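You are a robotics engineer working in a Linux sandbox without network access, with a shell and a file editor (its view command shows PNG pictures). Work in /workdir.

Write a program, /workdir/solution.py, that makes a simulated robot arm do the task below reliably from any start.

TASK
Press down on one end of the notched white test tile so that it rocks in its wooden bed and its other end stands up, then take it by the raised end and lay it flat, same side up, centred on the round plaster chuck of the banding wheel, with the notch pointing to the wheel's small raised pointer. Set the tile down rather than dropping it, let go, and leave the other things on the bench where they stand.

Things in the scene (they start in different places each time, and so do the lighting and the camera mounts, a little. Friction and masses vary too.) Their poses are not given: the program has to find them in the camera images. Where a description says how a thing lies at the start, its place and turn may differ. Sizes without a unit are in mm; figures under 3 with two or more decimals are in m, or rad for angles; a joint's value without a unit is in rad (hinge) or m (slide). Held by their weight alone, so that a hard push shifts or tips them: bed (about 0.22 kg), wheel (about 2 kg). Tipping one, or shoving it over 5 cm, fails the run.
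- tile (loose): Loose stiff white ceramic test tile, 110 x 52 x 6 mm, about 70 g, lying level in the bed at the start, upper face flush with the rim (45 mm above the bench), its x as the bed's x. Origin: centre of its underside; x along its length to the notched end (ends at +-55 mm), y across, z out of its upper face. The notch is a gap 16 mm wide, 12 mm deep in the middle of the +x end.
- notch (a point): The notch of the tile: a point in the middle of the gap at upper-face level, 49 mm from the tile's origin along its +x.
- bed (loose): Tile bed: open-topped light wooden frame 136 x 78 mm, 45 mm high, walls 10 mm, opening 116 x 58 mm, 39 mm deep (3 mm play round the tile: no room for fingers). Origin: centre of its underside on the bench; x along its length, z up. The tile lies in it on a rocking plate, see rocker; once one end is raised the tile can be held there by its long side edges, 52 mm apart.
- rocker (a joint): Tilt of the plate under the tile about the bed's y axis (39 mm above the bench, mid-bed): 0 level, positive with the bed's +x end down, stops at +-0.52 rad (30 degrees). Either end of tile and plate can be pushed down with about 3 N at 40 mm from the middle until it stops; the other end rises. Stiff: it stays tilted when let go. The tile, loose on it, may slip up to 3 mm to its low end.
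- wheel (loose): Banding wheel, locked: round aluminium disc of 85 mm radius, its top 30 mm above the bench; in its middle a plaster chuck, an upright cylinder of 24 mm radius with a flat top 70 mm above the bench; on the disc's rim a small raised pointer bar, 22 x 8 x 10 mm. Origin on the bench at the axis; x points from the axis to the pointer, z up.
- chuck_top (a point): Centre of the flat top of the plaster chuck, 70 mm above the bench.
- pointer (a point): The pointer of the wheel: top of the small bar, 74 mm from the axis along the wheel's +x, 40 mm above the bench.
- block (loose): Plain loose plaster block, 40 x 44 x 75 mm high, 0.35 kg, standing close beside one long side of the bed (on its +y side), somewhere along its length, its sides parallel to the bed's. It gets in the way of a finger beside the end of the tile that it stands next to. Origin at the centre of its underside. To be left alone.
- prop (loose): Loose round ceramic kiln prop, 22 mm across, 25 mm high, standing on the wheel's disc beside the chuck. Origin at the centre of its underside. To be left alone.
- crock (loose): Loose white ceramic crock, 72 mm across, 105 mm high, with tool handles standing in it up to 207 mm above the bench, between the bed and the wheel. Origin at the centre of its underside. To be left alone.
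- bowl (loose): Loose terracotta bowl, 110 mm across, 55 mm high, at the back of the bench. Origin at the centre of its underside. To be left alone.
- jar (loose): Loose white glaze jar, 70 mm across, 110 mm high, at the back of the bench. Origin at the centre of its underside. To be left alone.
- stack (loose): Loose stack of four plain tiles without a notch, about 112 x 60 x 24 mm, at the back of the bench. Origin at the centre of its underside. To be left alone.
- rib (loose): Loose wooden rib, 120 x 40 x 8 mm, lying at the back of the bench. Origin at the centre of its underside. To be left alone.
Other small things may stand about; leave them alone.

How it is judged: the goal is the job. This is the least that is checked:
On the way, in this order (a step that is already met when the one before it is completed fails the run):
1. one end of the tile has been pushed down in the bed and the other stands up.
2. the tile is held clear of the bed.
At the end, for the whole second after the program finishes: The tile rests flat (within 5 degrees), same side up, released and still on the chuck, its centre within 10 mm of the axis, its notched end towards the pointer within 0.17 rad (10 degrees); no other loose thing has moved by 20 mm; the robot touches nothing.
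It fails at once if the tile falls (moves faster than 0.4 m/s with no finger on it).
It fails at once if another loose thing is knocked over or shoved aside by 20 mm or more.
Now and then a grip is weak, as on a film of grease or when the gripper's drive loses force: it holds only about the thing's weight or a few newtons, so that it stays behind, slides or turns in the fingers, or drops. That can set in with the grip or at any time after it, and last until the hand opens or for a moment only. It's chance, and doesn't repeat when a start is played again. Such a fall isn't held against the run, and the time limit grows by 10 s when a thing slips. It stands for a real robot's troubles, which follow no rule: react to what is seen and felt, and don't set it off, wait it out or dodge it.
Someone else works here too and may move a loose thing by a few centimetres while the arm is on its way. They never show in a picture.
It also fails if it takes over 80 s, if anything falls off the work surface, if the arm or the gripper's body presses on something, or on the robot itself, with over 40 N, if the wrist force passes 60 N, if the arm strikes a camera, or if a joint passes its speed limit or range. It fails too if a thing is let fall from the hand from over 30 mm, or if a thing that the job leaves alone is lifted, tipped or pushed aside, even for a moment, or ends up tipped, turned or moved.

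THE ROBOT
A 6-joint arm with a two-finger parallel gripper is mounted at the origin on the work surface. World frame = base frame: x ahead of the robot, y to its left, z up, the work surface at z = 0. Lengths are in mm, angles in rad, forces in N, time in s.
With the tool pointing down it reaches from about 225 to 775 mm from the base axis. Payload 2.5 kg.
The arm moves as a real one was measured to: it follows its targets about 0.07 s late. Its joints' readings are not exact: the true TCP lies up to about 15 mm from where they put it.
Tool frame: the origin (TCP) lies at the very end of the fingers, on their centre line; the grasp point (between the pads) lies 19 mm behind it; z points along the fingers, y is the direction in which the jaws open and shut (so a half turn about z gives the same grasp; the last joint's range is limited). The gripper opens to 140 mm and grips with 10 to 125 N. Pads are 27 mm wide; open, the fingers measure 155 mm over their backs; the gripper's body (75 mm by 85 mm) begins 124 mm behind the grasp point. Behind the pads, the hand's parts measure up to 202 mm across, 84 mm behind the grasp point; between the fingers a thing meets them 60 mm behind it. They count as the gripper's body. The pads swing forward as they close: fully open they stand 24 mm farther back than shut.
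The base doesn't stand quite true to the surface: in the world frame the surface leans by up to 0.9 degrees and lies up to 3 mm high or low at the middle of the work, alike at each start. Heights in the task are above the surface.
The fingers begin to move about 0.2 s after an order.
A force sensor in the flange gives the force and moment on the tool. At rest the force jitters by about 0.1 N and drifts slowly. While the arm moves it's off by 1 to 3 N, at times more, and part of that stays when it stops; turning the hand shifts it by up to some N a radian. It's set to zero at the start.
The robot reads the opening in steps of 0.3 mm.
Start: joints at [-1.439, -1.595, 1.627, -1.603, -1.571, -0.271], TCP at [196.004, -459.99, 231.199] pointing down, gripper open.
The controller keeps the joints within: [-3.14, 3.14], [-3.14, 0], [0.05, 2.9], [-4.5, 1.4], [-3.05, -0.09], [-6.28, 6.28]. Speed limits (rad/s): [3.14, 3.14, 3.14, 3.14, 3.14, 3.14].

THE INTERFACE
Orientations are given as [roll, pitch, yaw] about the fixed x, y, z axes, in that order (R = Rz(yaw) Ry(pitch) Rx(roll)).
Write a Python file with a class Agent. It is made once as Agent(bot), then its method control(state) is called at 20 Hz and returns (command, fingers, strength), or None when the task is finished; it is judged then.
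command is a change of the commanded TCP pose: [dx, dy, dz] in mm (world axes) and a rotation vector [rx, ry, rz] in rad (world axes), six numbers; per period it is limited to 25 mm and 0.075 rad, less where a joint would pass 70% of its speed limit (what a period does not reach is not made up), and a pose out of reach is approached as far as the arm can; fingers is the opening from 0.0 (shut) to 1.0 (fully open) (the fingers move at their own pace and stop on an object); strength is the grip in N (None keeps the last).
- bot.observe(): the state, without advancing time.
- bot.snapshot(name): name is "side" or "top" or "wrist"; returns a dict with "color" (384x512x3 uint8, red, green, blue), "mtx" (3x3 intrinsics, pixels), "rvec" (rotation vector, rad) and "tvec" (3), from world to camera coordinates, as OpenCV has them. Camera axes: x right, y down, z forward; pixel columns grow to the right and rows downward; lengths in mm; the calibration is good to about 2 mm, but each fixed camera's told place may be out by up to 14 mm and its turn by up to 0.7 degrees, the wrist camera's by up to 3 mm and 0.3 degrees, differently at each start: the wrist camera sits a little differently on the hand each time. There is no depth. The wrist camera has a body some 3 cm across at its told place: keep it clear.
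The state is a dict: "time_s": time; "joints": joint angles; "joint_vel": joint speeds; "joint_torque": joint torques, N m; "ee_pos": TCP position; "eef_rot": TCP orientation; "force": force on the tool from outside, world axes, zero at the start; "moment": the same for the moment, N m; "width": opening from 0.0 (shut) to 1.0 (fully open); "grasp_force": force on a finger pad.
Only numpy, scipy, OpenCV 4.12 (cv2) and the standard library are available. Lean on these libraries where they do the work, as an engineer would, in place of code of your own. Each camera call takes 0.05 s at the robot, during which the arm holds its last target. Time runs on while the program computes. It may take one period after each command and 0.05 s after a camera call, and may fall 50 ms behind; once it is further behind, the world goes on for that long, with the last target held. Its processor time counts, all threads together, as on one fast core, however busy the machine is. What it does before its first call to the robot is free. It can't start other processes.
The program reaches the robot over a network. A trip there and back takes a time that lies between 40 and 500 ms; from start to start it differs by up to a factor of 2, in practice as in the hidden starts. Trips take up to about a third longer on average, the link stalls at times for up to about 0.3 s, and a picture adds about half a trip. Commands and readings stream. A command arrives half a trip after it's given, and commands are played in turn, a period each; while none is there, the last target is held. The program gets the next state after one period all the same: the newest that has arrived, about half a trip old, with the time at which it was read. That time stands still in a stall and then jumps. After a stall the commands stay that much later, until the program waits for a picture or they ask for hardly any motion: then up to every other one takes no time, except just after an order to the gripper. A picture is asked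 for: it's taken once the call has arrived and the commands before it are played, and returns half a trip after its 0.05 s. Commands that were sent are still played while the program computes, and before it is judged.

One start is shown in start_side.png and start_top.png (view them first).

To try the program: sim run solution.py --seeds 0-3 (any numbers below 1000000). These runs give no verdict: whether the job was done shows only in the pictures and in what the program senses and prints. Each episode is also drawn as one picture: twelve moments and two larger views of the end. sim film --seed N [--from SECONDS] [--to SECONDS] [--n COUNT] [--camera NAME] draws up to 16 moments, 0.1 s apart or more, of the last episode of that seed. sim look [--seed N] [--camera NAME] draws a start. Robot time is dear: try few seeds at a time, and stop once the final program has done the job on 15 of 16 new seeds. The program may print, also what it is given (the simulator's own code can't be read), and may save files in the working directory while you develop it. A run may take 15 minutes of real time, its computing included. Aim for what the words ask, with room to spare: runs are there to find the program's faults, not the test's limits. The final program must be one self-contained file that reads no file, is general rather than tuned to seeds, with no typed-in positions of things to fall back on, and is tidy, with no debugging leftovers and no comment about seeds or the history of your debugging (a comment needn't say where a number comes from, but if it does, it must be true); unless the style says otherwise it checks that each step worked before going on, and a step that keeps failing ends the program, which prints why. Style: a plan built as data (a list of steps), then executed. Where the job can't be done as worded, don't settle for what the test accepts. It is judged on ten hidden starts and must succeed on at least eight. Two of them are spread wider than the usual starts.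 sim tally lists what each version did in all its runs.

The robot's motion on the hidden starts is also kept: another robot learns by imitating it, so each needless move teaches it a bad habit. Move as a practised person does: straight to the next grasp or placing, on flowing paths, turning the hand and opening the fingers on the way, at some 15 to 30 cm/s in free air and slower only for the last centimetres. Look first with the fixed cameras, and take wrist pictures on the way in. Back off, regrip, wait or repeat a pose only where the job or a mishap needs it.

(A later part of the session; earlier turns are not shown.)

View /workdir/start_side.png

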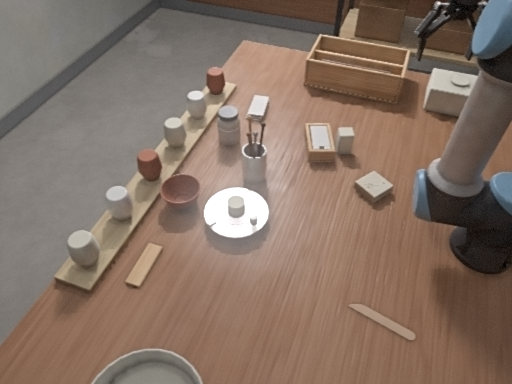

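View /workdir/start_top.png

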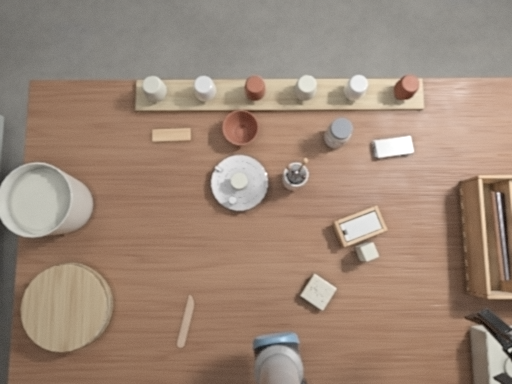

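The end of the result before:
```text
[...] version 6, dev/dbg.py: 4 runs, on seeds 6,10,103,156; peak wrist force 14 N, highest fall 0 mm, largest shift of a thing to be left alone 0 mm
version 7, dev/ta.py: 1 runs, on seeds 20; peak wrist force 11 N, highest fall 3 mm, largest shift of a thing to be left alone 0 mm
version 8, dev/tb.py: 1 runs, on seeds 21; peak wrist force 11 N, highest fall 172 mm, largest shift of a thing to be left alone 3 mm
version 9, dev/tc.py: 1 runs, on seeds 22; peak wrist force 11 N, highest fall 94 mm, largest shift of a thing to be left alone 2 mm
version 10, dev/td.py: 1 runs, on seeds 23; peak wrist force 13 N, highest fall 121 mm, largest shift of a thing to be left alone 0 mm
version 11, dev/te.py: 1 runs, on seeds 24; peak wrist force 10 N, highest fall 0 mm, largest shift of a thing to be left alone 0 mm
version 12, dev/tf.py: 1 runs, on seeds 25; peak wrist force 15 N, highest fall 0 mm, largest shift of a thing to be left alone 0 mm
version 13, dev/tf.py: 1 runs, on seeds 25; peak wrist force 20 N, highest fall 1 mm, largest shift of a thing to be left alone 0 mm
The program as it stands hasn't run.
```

```bash
cd /workdir && sed -n 333,650p solution.py
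```

```bash
cd /workdir && sed -n 650,945p solution.py
```

```text
    for guess in guesses:
        pose, support = fit_tile(view, tile_outline(0), guess, spread, 5, either_way=True)
        notch = notch_contrast(view, pose)
        in_sight = view.sees(apply(frame(pose), tile_outline(0)[:, 0])).mean()
        if support > 0.55 and notch.max() > 0.08 and in_sight > 0.85:
            pose = shifted(pose, yaw=np.pi * notch.argmax())
            fits.append(fit_edges(view, tile_outline(1), pose, spread, (3, 2), either_way=True))
    best = max(fits, key=lambda fit: fit.support, default=Fit(None, 0.0))
    return best.pose if best.support > 0.7 else None


def find_block(view, bed):
    """The centre of the block's top in the bed's frame, and how clearly it shows."""
    area = Map(view, bed[:2], (180, 180), bed[2] - PIVOT_Z + BLOCK_Z, whiteness)
    to_bed = np.linalg.inv(frame(bed))
    local = apply(to_bed, area.points)
    beside = (abs(local[..., 0]) < 110) & (abs(abs(local[..., 1]) - 80) < 30)
    scores = np.where(beside, area.rectangles(*BLOCK_HALF_SIZE, bed[3]), 0)
    cell = area.peaks(scores, 1)[0]
    pixel = np.linalg.norm(view.centre - bed[:3]) / view.mtx[0, 0]
    top, _ = fit_edges(view, BLOCK_EDGES, np.r_[area.points[cell], bed[3], 0, 0],
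                       (10, 10, FIXED, 0.05, FIXED, FIXED), (round(12 / pixel), 3, 2))
    return apply(to_bed, [top[:3]])[0], scores[cell]


def find_bed(view, centre, half_size):
    """The tile lying level in its bed, seen from a fixed camera, x towards the notch, or None.

    The wooden rim, the notch and the block tell it from the other white rectangles.
    """
    candidates = []
    for guess in tile_guesses(view, centre, half_size, PIVOT_Z, 9):
        pose, support = fit_tile(view, tile_outline(0), guess, (10, 10, 30, 0.2, FIXED, FIXED), 5)
        if support < 0.5:
            continue
        pose[:3] = view.on_plane(view.project(pose[None, :3]), PIVOT_Z)[0]
        rim, bench = (np.mean([view.mean(brightness, pose, (-50, 50), (side * near, side * far), 6)
                               for side in (1, -1)]) for near, far in ((32, 36), (50, 58)))
        notch, (block, block_score) = notch_contrast(view, pose), find_block(view, pose)
        if notch[0] - notch[1] + 0.5 * block_score * np.sign(block[1]) < 0:
            pose[3] += np.pi
        candidates.append((support + min(rim / bench - 1, 0.3) + notch.max() + block_score, pose))
    return max(candidates, key=lambda c: c[0])[1] if candidates else None


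def fit_disc(view, wheel, spread_z, reaches):
    """Fit the part of the disc's rim whose side wall is turned away from the camera."""
    rim = apply(frame(wheel), DISC_EDGES)
    sight = view.centre - rim[:, 0]
    facing = ((rim[:, 2] - rim[:, 0]) * sight).sum(1) / np.linalg.norm(sight, axis=1)
    return fit_edges(view, DISC_EDGES[facing < 0.15], wheel, (20, 20, spread_z, FIXED, FIXED, FIXED), reaches)


def find_wheel(view, centre, half_size, z, spread_z):
    area = Map(view, centre, half_size, z + DISC_Z, pallor)
    fits = [fit_disc(view, np.r_[area.points[cell][:2], z, 0, 0, 0], spread_z, (10, 5, 3, 2))
            for cell in area.peaks(area.discs(DISC_RADIUS), 3)]
    return max(fits, key=lambda fit: fit.support)


def find_crock(view, bed, wheel):
    """Centre of the round white thing with a cluttered inside between bed and wheel, or None."""
    middle = (bed[:2] + wheel[:2]) / 2
    area = Map(view, middle, (260, 300), CROCK_RIM_Z, greyness)
    scores, candidates = area.discs(36), []
    for cell in area.peaks(scores, 8):
        point = area.points[cell]
        if scores[cell] > 0.25 and min(np.hypot(*(point - p[:3])[:2]) for p in (bed, wheel)) > 105:
            clutter = brightness(view.colors(point + box(range(-18, 19, 3), range(-18, 19, 3), (0,)))).std()
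            candidates.append((scores[cell] + min(clutter, 16) / 40 - np.hypot(*(point[:2] - middle)) / 800, point))
    return max(candidates, key=lambda c: c[0])[1][:2] if candidates else None


BEARINGS = np.radians(np.arange(360.0))


def ring(wheel, inner, outer, z):
    """Points on circles about the wheel's axis: a row for each radius, a column for each bearing."""
    radii = np.arange(inner, outer + 1, 2.0)[:, None]
    return wheel[:3] + np.stack(np.broadcast_arrays(radii * np.cos(BEARINGS), radii * np.sin(BEARINGS), z), -1)


def prop_evidence(view, wheel):
    """For each bearing, by how many grey levels something there is creamier than the metal disc."""
    points = ring(wheel, 46, 70, PROP_Z - 3)
    colors, seen = view.colors(points), view.sees(points)
    if not seen.any():
        return np.zeros(len(BEARINGS))
    cream = colors[..., :2].mean(-1) - colors[..., 2]
    cream = seen * np.minimum(cream - np.median(cream[seen]), 15)
    cream = ndimage.uniform_filter(cream, (7, 13), mode=("constant", "wrap")).max(0)
    return cream - ndimage.grey_opening(cream, 45, mode="wrap")


def pointer_evidence(view, wheel):
    """For each bearing, how strongly a narrow radial bar that is not the prop shows near the rim."""
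    points = ring(wheel, 66, 80, POINTER_Z - 2)
    grey = np.log(brightness(view.colors(points)) + 10)
    narrow = (ndimage.grey_closing(grey, (1, 11), mode="wrap")
              - ndimage.grey_opening(grey, (1, 11), mode="wrap"))
    evidence = np.percentile(ndimage.uniform_filter1d(narrow, 7, mode="wrap"), 25, axis=0)
    seen = ndimage.minimum_filter1d(view.sees(points).all(0), 15, mode="wrap")
    prop = ndimage.maximum_filter1d(prop_evidence(view, wheel), 41, mode="wrap")
    return evidence * seen / (1 + (prop / 2) ** 2)


def pointer_bearing(view, wheel, rough):
    """The bearing near a rough one at which both long top edges of the bar show best."""
    bearings = rough + np.radians(np.arange(-6, 6.1, 0.25))
    frames = frame(np.c_[np.tile(wheel[:3], (len(bearings), 1)), bearings, 0 * bearings, 0 * bearings])
    a, b, c, d = (brightness(view.colors(apply(frames, box(range(65, 84, 2), (y,), (POINTER_Z,))))).mean(1)
                  for y in (-5, -3, 3, 5))
    return bearings[np.argmax(np.sqrt(abs(a - b)) + np.sqrt(abs(c - d)))]

# ---------------------------------------------------------------- paths

CRUISE, TURN_RATE, JOINT_RATE, ACCELERATION = 280.0, 1.35, 1.8, 800.0
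WRIST_LIMIT = 6.1
BLEND, CROCK_MARGIN, CROCK_DOUBT = 90.0, 15.0, 30.0
POSE_SCALE = np.array([1, 1, 1, 100, 100, 100.0])


def joint_angles(poses):
    """Inverse kinematics of the arm, elbow up. Out of reach, the elbow angle comes out as 0."""
    shoulder_z, upper_arm, forearm, side_offset, wrist, tool = 163.0, 425.0, 392.0, 134.0, 100.0, 343.9
    hand = frame(poses)
    x_axis, y_axis, z_axis, tcp = (hand[:, :3, k] for k in range(4))
    centre = tcp + tool * z_axis
    base = np.arctan2(centre[:, 1], centre[:, 0]) - np.arcsin(
        np.minimum(side_offset / np.hypot(centre[:, 0], centre[:, 1]), 1))
    ahead = np.c_[np.cos(base), np.sin(base), 0 * base]
    across = np.c_[-np.sin(base), np.cos(base), 0 * base]
    link = np.cross(across, z_axis)
    link /= np.linalg.norm(link, axis=1, keepdims=True)
    reach, height = ((centre - wrist * link) * ahead).sum(1), (centre - wrist * link)[:, 2] - shoulder_z
    elbow = np.arccos(np.clip(
        (reach ** 2 + height ** 2 - upper_arm ** 2 - forearm ** 2) / (2 * upper_arm * forearm), -1, 1))
    shoulder = -np.arctan2(height, reach) - np.arctan2(forearm * np.sin(elbow),
                                                       upper_arm + forearm * np.cos(elbow))
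    wrist_1 = -np.arctan2(link[:, 2], (link * ahead).sum(1)) - np.pi / 2 - shoulder - elbow
    wrist_2 = -np.arccos(-(z_axis * across).sum(1))
    unwound = base - poses[:, 3]
    wrist_3 = unwound + wrap(np.arctan2((y_axis * link).sum(1), (x_axis * link).sum(1)) - unwound)
    return np.c_[base, shoulder, elbow, wrist_1, wrist_2, wrist_3]


def reachable(poses):
    joints = joint_angles(np.atleast_2d(poses))
    return bool(np.all((joints[:, 2] > 0.35) & (joints[:, 2] < 2.7) & (abs(joints[:, 5]) < WRIST_LIMIT)))


def curve(waypoints, spacing):
    """Evenly spaced poses along the waypoints, with the corners rounded off."""
    points = np.array(waypoints) * POSE_SCALE
    t = np.linspace(0, 1, 41)[:, None]
    line = [points[:1]]
    for before, corner, after in zip(points, points[1:], points[2:]):
        enter, leave = (corner + (p - corner) * min(BLEND / (np.linalg.norm(p - corner) + 1e-9), 0.5)
                        for p in (before, after))
        line.append((1 - t) ** 2 * enter + 2 * t * (1 - t) * corner + t ** 2 * leave)
    line = np.concatenate(line + [points[-1:]])
    travel = np.r_[0, np.cumsum(np.linalg.norm(np.diff(line, axis=0), axis=1))]
    even = np.linspace(0, travel[-1], int(travel[-1] / spacing) + 4)
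    return np.stack([np.interp(even, travel, column) for column in line.T], 1) / POSE_SCALE


def timed(waypoints, speed=CRUISE, gentle_start=False, gentle_end=False, end_speed=0.0):
    """One pose per period along the waypoints, as fast as the speed limits allow."""
    poses = curve(waypoints, 1.0)
    steps = np.diff(poses, axis=0)
    lengths = np.linalg.norm(steps * POSE_SCALE, axis=1) + 1e-9
    travel = np.r_[0, np.cumsum(lengths)]
    durations = np.max([np.linalg.norm(steps[:, :3], axis=1) / speed,
                        np.linalg.norm(steps[:, 3:], axis=1) / TURN_RATE,
                        abs(np.diff(joint_angles(poses), axis=0)).max(1) / JOINT_RATE], axis=0) + 1e-9
    headings = steps * POSE_SCALE / lengths[:, None]
    curvature = np.linalg.norm(np.diff(headings, axis=0), axis=1) / lengths[1:] + 1e-9
    speeds = np.r_[0, np.minimum((lengths / durations)[1:], np.sqrt(ACCELERATION / curvature)), end_speed]
    if gentle_start:
        speeds = np.minimum(speeds, 50 + 5 * travel)
    if gentle_end:
        speeds = np.minimum(speeds, 35 + 6 * (travel[-1] - travel))
    gain = 2 * ACCELERATION * travel
    squares = np.minimum(np.minimum.accumulate(speeds ** 2 - gain) + gain,
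                         np.minimum.accumulate((speeds ** 2 + gain)[::-1])[::-1] - gain)
    speeds = np.sqrt(np.maximum(squares, 1e-6))
    times = np.r_[0, np.cumsum(2 * lengths / (speeds[1:] + speeds[:-1]))]
    ticks = np.linspace(0, times[-1], int(np.ceil(times[-1] / PERIOD)) + 1)[1:]
    return np.stack([np.interp(ticks, times, column) for column in poses.T], 1)


def hand_points(opening, held=None):
    """Points on the outside of the hand, its camera and the tile it holds, in the hand frame."""
    parts = finger_parts(opening) + [box((-42, 0, 42), (-42, 0, 42), (143, 170, 200)),
                                     box((55, 99), (-5, 25), (210,))]
    parts += [(part[:4] + part[4:6].repeat(2, 0)) / 2 for part in parts[2:4]]
    if held is not None:
        parts.append(apply(frame(held), box(np.linspace(-55, 55, 5), (-26, 26), (0,))))
    return np.concatenate(parts)


def crock_clearance(poses, points, crock, doubt=0.0):
    """Least distance from the crock and its splayed handles, whose place is in doubt by so much."""
    world = apply(frame(np.atleast_2d(poses)), points)
    height = world[..., 2] - crock[2]
    radius = np.interp(height, (CROCK_RIM_Z, CROCK_TOP_Z), (37, 50)) + doubt
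    sideways = np.linalg.norm(world[..., :2] - crock[:2], axis=-1) - radius
    return np.maximum(sideways, height - CROCK_TOP_Z).min()


def nearest_turns(pose, yaw):
    """The same pose with its yaw wound either way from the given one, the shorter turn first."""
    turn = wrap(pose[3] - yaw)
    return [np.r_[pose[:3], yaw + t, pose[4:]] for t in (turn, turn - np.copysign(2 * np.pi, turn))]


def length(waypoints):
    return np.linalg.norm(np.diff(waypoints, axis=0) * POSE_SCALE, axis=1).sum()


def arches(start, goal):
    """Waypoint lists from start to goal, direct or arched, the shortest first."""
    routes = [[start, goal]]
    for z, rise, fall in product(range(160, 311, 25), (0.0, 0.15, 0.35), (1.0, 0.85, 0.65)):
        if z > min(start[2], goal[2]):
            vias = [start + share * (goal - start) for share in (rise, fall)]
            vias = [raised(via, z - via[2]) for via, end in zip(vias, (start, goal)) if z > end[2] + 5]
            routes.append([start, *vias, goal])
    return sorted(routes, key=length)


def clear_route(head, tail, points, crock):
    """The shortest way from the head's waypoints to the tail's that stays in reach and off the crock.

    It keeps a wide berth, except close to an end that allows none. None if there is no way.
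    """
    def berth(end):
        poses = np.linspace(end[0], end[-1], 6)
        return next((doubt for doubt in np.arange(CROCK_DOUBT, -30, -5)
                     if crock_clearance(poses, points, crock, doubt) > CROCK_MARGIN + 1), -30)

    ends = [(end[0][:2], berth(end)) for end in (head, tail)]
    for concession in (0, 15):
        for arch in arches(head[-1], tail[0]):
            waypoints = head[:-1] + arch + tail[1:]
            poses = curve(waypoints, 15.0)
            doubts = np.min([doubt + 0.3 * np.linalg.norm(poses[:, :2] - xy, axis=1) for xy, doubt in ends], 0)
            doubts = np.minimum(doubts, CROCK_DOUBT)[:, None] - concession
            if crock_clearance(poses, points, crock, doubts) >= CROCK_MARGIN and reachable(poses):
                return waypoints
    return None


# ---------------------------------------------------------------- the job

GRIP_FORCE, PIVOT_FORCE = 40.0, 10.0
TILE_WIDTH = 2 * TILE_HALF_WIDTH
READY_OPENING = 62.0                # keeps the fingers' backs within the bed's outline, off the block
PRESS_X, GRASP_X = 39.0, -40.0      # along the tile
SLIDE = 7.0                         # how far the tilted tile slides down to the bed's wall
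HOVER_HEIGHT, SLOW_HEIGHT = 25.0, 2.5
TOUCH_RANGE = 4.5                   # how far off a height measured in a wrist picture may be
FREE_Z = 160.0                      # above the bench: clear of all but the crock
POINTER_PRIOR, POINTER_CLEAR = 0.08, 0.125    # evidence lent by earlier pictures, and enough to go by
MAX_FAILURES = 3

Step = namedtuple("Step", "name action")
Grasp = namedtuple("Grasp", "hand tile notch merit")


class Setback(Exception):
    """A step did not work. The remedy names the plan to go on with; without one the program ends."""

    def __init__(self, reason, remedy=None):
        super().__init__(reason)
        self.remedy = remedy


def press_stroke(tilt):
    """How far the shut fingers go down to tilt the tile, which bears on the pads' inner edge."""
    return (PRESS_X - PAD_HALF_WIDTH) * np.tan(tilt) - TILE_THICKNESS * (1 / np.cos(tilt) - 1)


def room_merit(clearance):
    """What a clearance from the crock is worth: the first millimetres count most."""
    return min(clearance, 35) + 2 * min(clearance, 15)


class Agent:
    def __init__(self, bot):
        self.bot = bot
        self.state = None
        self.pose = None                # commanded pose of the hand
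        self.opening, self.strength = FULL_OPENING, GRIP_FORCE
        self.told_mount = None          # hand to wrist camera, as the robot tells it
        self.mount = None               # the same, corrected on the fingertips
        self.lens = None                # the wrist camera's intrinsics
        self.overview = None            # the first picture from above
        self.bench_z = 0.0              # height of the bench in the arm's readings
        self.bed = self.tile = self.wheel = self.crock = None
        self.block = None               # in the bed's frame
        self.notch = self.bed_notch = 1
        self.pointer_evidence = None
        self.viewpoints = []            # where the pointer has been looked for in vain
        self.grasp = None
        self.held = None                # the tile's pose in the hand
        self.last_held_at = None        # the hand's pose when the tile was last felt in it
        self.grip_is_weak = self.has_fallen = False
        self.carry_route = None
        self.plans = self.build_plans()
        self.commands = self.execute(self.plans["job"])

    def build_plans(self):
        """The job as a list of steps, and the plans that take over after a setback."""
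        survey = Step("look over the bench", self.survey)
        rock = [Step("go to the bed", self.go_to_bed),
                Step("press one end down", self.press)]
        raised_end = Step("go to the raised end", self.go_to_raised_end)
```

```text
        raised_end = Step("go to the raised end", self.go_to_raised_end)
        take = Step("take the tile", self.take)
        carry = Step("carry it to the wheel", self.carry)
        place = [Step("line up over the chuck", self.line_up),
                 Step("set the tile down", self.set_down),
                 Step("let go", self.let_go)]
        check_hold = Step("check the hold", self.check_hold)
        fetch = [Step("look for the tile", self.find_tile),
                 Step("go to the tile", self.go_to_tile)]
        return {"job": [survey, *rock, raised_end, take, carry, *place],
                "rock": [*rock, raised_end, take, carry, *place],
                "retake": [raised_end, take, carry, *place],
                "regrip": [take, carry, *place],
                "carry on": [check_hold, carry, *place],
                "place": [check_hold, *place],
                "fetch": [*fetch, take, carry, *place],
                "put down": [Step("lay the tile on the bench", self.lay_on_bench), *fetch, take, carry, *place]}

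    def execute(self, plan):
        steps, failures = list(plan), Counter()
        while steps:
            step = steps.pop(0)
            try:
                yield from step.action()
            except Setback as setback:
                failures[step.name, str(setback)] += 1
                if setback.remedy is None or failures[step.name, str(setback)] >= MAX_FAILURES:
                    print(f"Giving up at '{step.name}': {setback}.")
                    return
                print(f"Setback at '{step.name}': {setback}.")
                steps = list(self.plans[setback.remedy])

    def control(self, state):
        self.state = state
        return next(self.commands, None)

    # ------------------------------------------------------------ sensing

    @property
    def width(self):
        return self.state["width"] * FULL_OPENING

    def read_pose(self):
        """The hand's pose in the newest reading."""
        roll, pitch, yaw = self.state["eef_rot"]
        joints = self.state["joints"]
        return pose_of(frame([*self.state["ee_pos"], yaw, pitch, roll + np.pi]), joints[0] - joints[5])

    def hand_view(self, image, opening):
        """A wrist picture with the hand frame as its world, and the fingers masked."""
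        view = View(image, self.lens, self.mount)
        for part in finger_parts(opening):
            view.hide(part)
        return view

    def look(self):
        """Take a wrist picture. Returns it twice: in the world frame and in the hand frame."""
        told = View.of(self.bot.snapshot("wrist"))
        self.state = self.bot.observe()
        hand = np.linalg.inv(told.extrinsic) @ self.told_mount
        if np.linalg.norm(hand[:3, 3] - self.pose[:3]) > 5:
            self.pose = pose_of(hand, self.pose[3])
        in_hand = self.hand_view(told.image, self.width)
        in_world = View(told.image, self.lens, self.mount @ np.linalg.inv(hand))
        in_world.hidden = in_hand.hidden
        return in_world, in_hand

    def look_past_tile(self):
        """Take a wrist picture, measure how the tile sits in the hand, and mask it and the crock."""
        view, in_hand = self.look()
        self.feel_tile()
        outline, spread = tile_outline(self.notch), (3, 1, 3, 0.01, 0.05, 0.01)
        fit = fit_tile(in_hand, outline, self.held, spread, 5, either_way=True)
        if fit.support < 0.7:
            fits = [fit_tile(in_hand, outline, swung(self.held, angle), spread, 5, either_way=True)
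                    for angle in np.arange(0.15, 1.1, 0.15)]
            fit = max([fit, *fits], key=lambda fit: fit.support)
        if fit.support < 0.55 or fit.pose[4] > 0.75:
            raise Setback("the tile has swung down in the fingers", "put down")
        self.held = fit.pose
        in_hand.hide(apply(frame(self.held), TILE_CORNERS))
        view.hide(np.r_[self.crock, self.bench_z] + box((-45, 45), (-45, 45), (CROCK_RIM_Z, CROCK_TOP_Z)))
        return view

    def update_pointer(self, view):
        """Turn the wheel's frame to the pointer, going by this picture and, less, by the earlier ones."""
        earlier = POINTER_PRIOR * self.pointer_evidence / (self.pointer_evidence.max() + 1e-9)
        self.pointer_evidence = pointer_evidence(view, self.wheel) + earlier
        self.wheel[3] = pointer_bearing(view, self.wheel, BEARINGS[self.pointer_evidence.argmax()])
        return self.pointer_evidence.max()

    def lost_tile(self, reason):
        """The setback for an empty hand: a tile lost straight above its bed is looked for there first."""
        above_bed = all(np.linalg.norm((a - b)[:2]) < 20
                        for a, b in ((self.last_held_at, self.grasp.hand), (self.grasp.tile, self.bed)))
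        self.has_fallen |= not above_bed
        return Setback(reason, "retake" if above_bed else "fetch")

    def feel_tile(self):
        if self.width < TILE_WIDTH - 10:
            raise self.lost_tile("the tile has slipped out of the fingers")
        self.last_held_at = self.read_pose()

    def feel_grip(self, remedy):
        """Notice a lost tile, and a grip that has just gone weak and may have let it turn."""
        self.feel_tile()
        if self.state["grasp_force"] < 0.3 * GRIP_FORCE and not self.grip_is_weak:
            self.grip_is_weak = True
            raise Setback("the grip has gone weak", remedy)

    # ------------------------------------------------------------ moving

    def command(self, pose):
        turn = Rotation.from_matrix(frame(pose)[:3, :3] @ frame(self.pose)[:3, :3].T).as_rotvec()
        change, self.pose = np.r_[pose[:3] - self.pose[:3], turn], pose
        return change, self.opening / FULL_OPENING, self.strength

    def follow(self, waypoints, watch=None, **profile):
        """Move along waypoints, calling watch each period. If it raises a setback, brake first."""
        poses = timed(waypoints, **profile)
        for index, pose in enumerate(poses):
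            try:
                if watch:
                    watch()
            except Setback:
                for at in index - 1 + np.cumsum((0.8, 0.6, 0.4, 0.2)):
                    yield self.command(np.array([np.interp(at, range(len(poses)), c) for c in poses.T]))
                raise
            yield self.command(pose)

    def wait_for(self, condition, seconds):
        """Stand until the readings meet a condition; returns whether they did in time."""
        deadline = self.state["time_s"] + seconds
        while not condition():
            if self.state["time_s"] > deadline:
                return False
            yield self.command(self.pose)
        return True

    def creep(self, expected_z, felt):
        """Go down, never far ahead of the readings, until something is felt; returns whether it was."""
        while not felt():
            z = self.state["ee_pos"][2]
            if z < expected_z - TOUCH_RANGE or self.pose[2] < expected_z - TOUCH_RANGE - 1.2:
                return (yield from self.wait_for(felt, 0.6))
            lead = min(z, expected_z + SLOW_HEIGHT) - self.pose[2]
            yield self.command(raised(self.pose, -np.clip(1.5 - lead, 0, 0.5)))
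        return True

    def open_fingers(self):
        self.opening = READY_OPENING
        if not (yield from self.wait_for(lambda: self.width > TILE_WIDTH + 6, 2.0)):
            raise Setback("the fingers do not open")

    def upwards(self, pose):
        """Waypoints from a pose straight up into free air."""
        rise = self.bench_z + FREE_Z - pose[2]
        return [pose, raised(pose, rise)] if rise > 25 else [pose]

    def route(self, head, tail, points):
        """A clear route, turning the hand the other way round if the wrist's range calls for it."""
        for winding in (0.0, np.copysign(2 * np.pi, head[-1][3] - tail[0][3])):
            wound = [pose + [0, 0, 0, winding, 0, 0] for pose in tail]
            waypoints = reachable(wound) and clear_route(head, wound, points, np.r_[self.crock, self.bench_z])
            if waypoints:
                return waypoints
        return None

    def travel(self, goal, points, watch=None, remedy=None):
        """Move to a pose: directly if it is close by, else through free air."""
        close = length([raised(self.pose, goal[2] - self.pose[2]), goal]) < 25
        head, tail = ([self.pose], [goal]) if close else (self.upwards(self.pose), self.upwards(goal)[::-1])
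        waypoints = self.route(head, tail, points)
        if waypoints is None:
            raise Setback("there is no clear way within the arm's reach", remedy)
        yield from self.follow(waypoints, watch)

    # ------------------------------------------------------------ planning

    def tile_goal(self, notch):
        return self.wheel + [0, 0, CHUCK_Z, 0 if notch > 0 else np.pi, 0, 0]

    def place_pose(self, held, notch):
        return pose_of(frame(self.tile_goal(notch)) @ np.linalg.inv(frame(held)), self.pose[3])

    def room(self, poses, points, doubt=0.0):
        return crock_clearance(poses, points, np.r_[self.crock, self.bench_z], doubt)

    def relief(self, points):
        """Height of whatever lies under points: block, chuck, bed, disc or bench."""
        in_bed = apply(np.linalg.inv(frame(self.bed)), points)[:, :2]
        radius = np.linalg.norm(points[:, :2] - self.wheel[:2], axis=1)
        return np.select(
            [(abs(in_bed - self.block[:2]) < BLOCK_HALF_SIZE + 1).all(1), radius < 25,
             (abs(in_bed) < (70, 41)).all(1), radius < DISC_RADIUS + 2],
            [self.bench_z + BLOCK_Z, self.wheel[2] + CHUCK_Z,
             self.bed[2] + RIM_Z - PIVOT_Z + 1, self.wheel[2] + DISC_Z], self.bench_z)

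    def choose_grasp(self, tile, notch):
        """The best grasp on the tile's side edges: by its raised end, or anywhere if it lies level.

        The hand's lean shares the tile's tilt between grasping and placing, unless the crock or
        the arm's reach ask for another share.
        """
        ends = [(tile, notch), (shifted(tile, yaw=np.pi), -notch)]
        if abs(tile[4]) < 0.15:
            options = [(*end, x, 0.0) for end in ends for x in (0.0, GRASP_X / 2, GRASP_X)]
        else:
            end = ends[int(tile[4] < 0)]
            options = [(*end, GRASP_X, skew) for skew in np.linspace(0, -end[0][4], 7)]
        footprint = box((-PAD_HALF_WIDTH, 0, PAD_HALF_WIDTH), (-42, -35, -27, 27, 35, 42), (0,))
        points, grasps = hand_points(READY_OPENING), []
        for tile, notch, x, skew in options:
            tips = shifted(tile, x, 0, -max(1.5 + PAD_HALF_WIDTH * abs(np.sin(skew)), 3.0), pitch=skew)
            corners = apply(frame(tips), footprint)
            tips = raised(tips, max((self.relief(corners) + 1.5 - corners[:, 2]).max(), 0))
            bite = TILE_THICKNESS - relative(tips, tile)[2]
            hand = nearest_turns(shifted(tips, z=-pad_setback(TILE_WIDTH)), self.pose[3])[0]
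            place = self.place_pose(relative(tile, hand), notch)
            poses = np.array([hand, raised(hand, 90), place, raised(place, 70)])
            room, bend = self.room(poses, points), joint_angles(poses)[:, 2].min()
            merit = (room_merit(room) + 200 * min(bend, 0.55) + 2 * min(bite, 6) - 40 * abs(skew + tile[4] / 2)
                     - abs(x) / 10 - 3 * abs(hand[3] - self.pose[3]))
            if bite > 3.5:
                grasps.append(Grasp(hand, tile, notch, merit))
        if not grasps:
            raise Setback("there is no room for the fingers beside the tile")
        return max(grasps, key=lambda grasp: grasp.merit)

    def swap_ends(self):
        self.bed, self.bed_notch = shifted(self.bed, yaw=np.pi), -self.bed_notch
        self.block = self.block * [-1, -1, 1]

    def raised_tile(self):
        """Where the tile will lie once the bed's +x end has been pressed down."""
        return shifted(shifted(self.bed, pitch=FULL_TILT), x=SLIDE)

    def choose_end(self):
        """Turn the bed's frame to the end to press: the one by the block, unless the crock forbids it.

        Its yaw is wound so that the hand turns least over the whole job.
        """
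        options = []
        for _ in range(2):
            grasp = self.choose_grasp(self.raised_tile(), self.bed_notch)
            place = self.place_pose(relative(grasp.tile, grasp.hand), grasp.notch)
            room = self.room([shifted(self.bed, x=PRESS_X, z=z) for z in (-8, 20)], hand_points(0.0))
            merit = grasp.merit + room_merit(room) - np.interp(-self.block[0], (0, 20), (0, 30))
            for bed in nearest_turns(self.bed, self.pose[3]):
                onward = min((abs(pose[3] - bed[3]) for pose in nearest_turns(place, bed[3])
                              if abs(joint_angles(pose[None])[0, 5]) < WRIST_LIMIT - 0.3), default=2 * np.pi)
                options.append((merit - 3 * (abs(bed[3] - self.pose[3]) + onward), bed, self.bed_notch, self.block))
            self.swap_ends()
        _, self.bed, self.bed_notch, self.block = max(options, key=lambda option: option[0])

    def wheel_viewpoints(self, start, place):
        """Poses from which the pointer shows beside the held tile, with the cost of going by each.

        The cost is the way from start to the placing pose, and more if little of the rim shows.
        """
        view = self.hand_view(np.zeros((384, 512, 3)), TILE_WIDTH)
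        view.hide(apply(frame(self.held), TILE_CORNERS))
        pointer = apply(frame(self.wheel), box((50, 74, 98), (-24, 0, 24), (POINTER_Z,)))
        rim = apply(frame(self.wheel), DISC_EDGES[::5, 0])
        offsets = product((95, 140, 185), (80, 115, 150, 185), np.radians(range(0, 360, 15)), (0.0, 0.4))
        poses = place + [[radius * np.cos(bearing), radius * np.sin(bearing), height, 0, lean, 0]
                         for height, radius, bearing, lean in offsets]
        to_hand = np.linalg.inv(frame(poses))
        rim_share = view.sees(apply(to_hand, rim)).mean(1)
        good = view.sees(apply(to_hand, pointer)).all(1) & (rim_share > 0.35) & (joint_angles(poses)[:, 2] > 0.45)
        for tried in self.viewpoints:
            good &= np.linalg.norm(poses[:, :2] - tried[:2], axis=1) > 120
        return [(length([start, pose, place]) + 500 * max(0.55 - share, 0), pose)
                for pose, share in zip(poses[good], rim_share[good])]

    def plan_carry(self):
        """The shortest route up and on to a viewpoint on the way in to the chuck, or None."""
        head = self.upwards(self.pose)
        place, points = self.place_pose(self.held, self.notch), hand_points(TILE_WIDTH, self.held)
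        routes, tries = {}, Counter()       # for each height of viewpoint
        for cost, pose in sorted(self.wheel_viewpoints(head[-1], place), key=lambda option: option[0]):
            height = pose[2]
            if height in routes or tries[height] >= 3 or self.room(pose, points, CROCK_DOUBT) < CROCK_MARGIN:
                continue
            tries[height] += 1
            there = self.route(head, [pose], points)
            onward = there and self.route(there[-1:], self.upwards(place + there[-1] - pose)[::-1], points)
            if onward:
                routes[height] = (cost - length([head[-1], pose, place]) + length(there) + length(onward), there)
        return min(routes.values(), key=lambda route: route[0])[1] if routes else None

    def free_spot(self):
        """The nearest place on the bench with room to lay the tile down."""
        area = Map(self.overview, (490, 0), (280, 480), 20.0, greyness)
        xy = area.points[..., :2]
        free = (area.values < 0.5) & (np.linalg.norm(xy - self.bed[:2], axis=-1) > 85)
```

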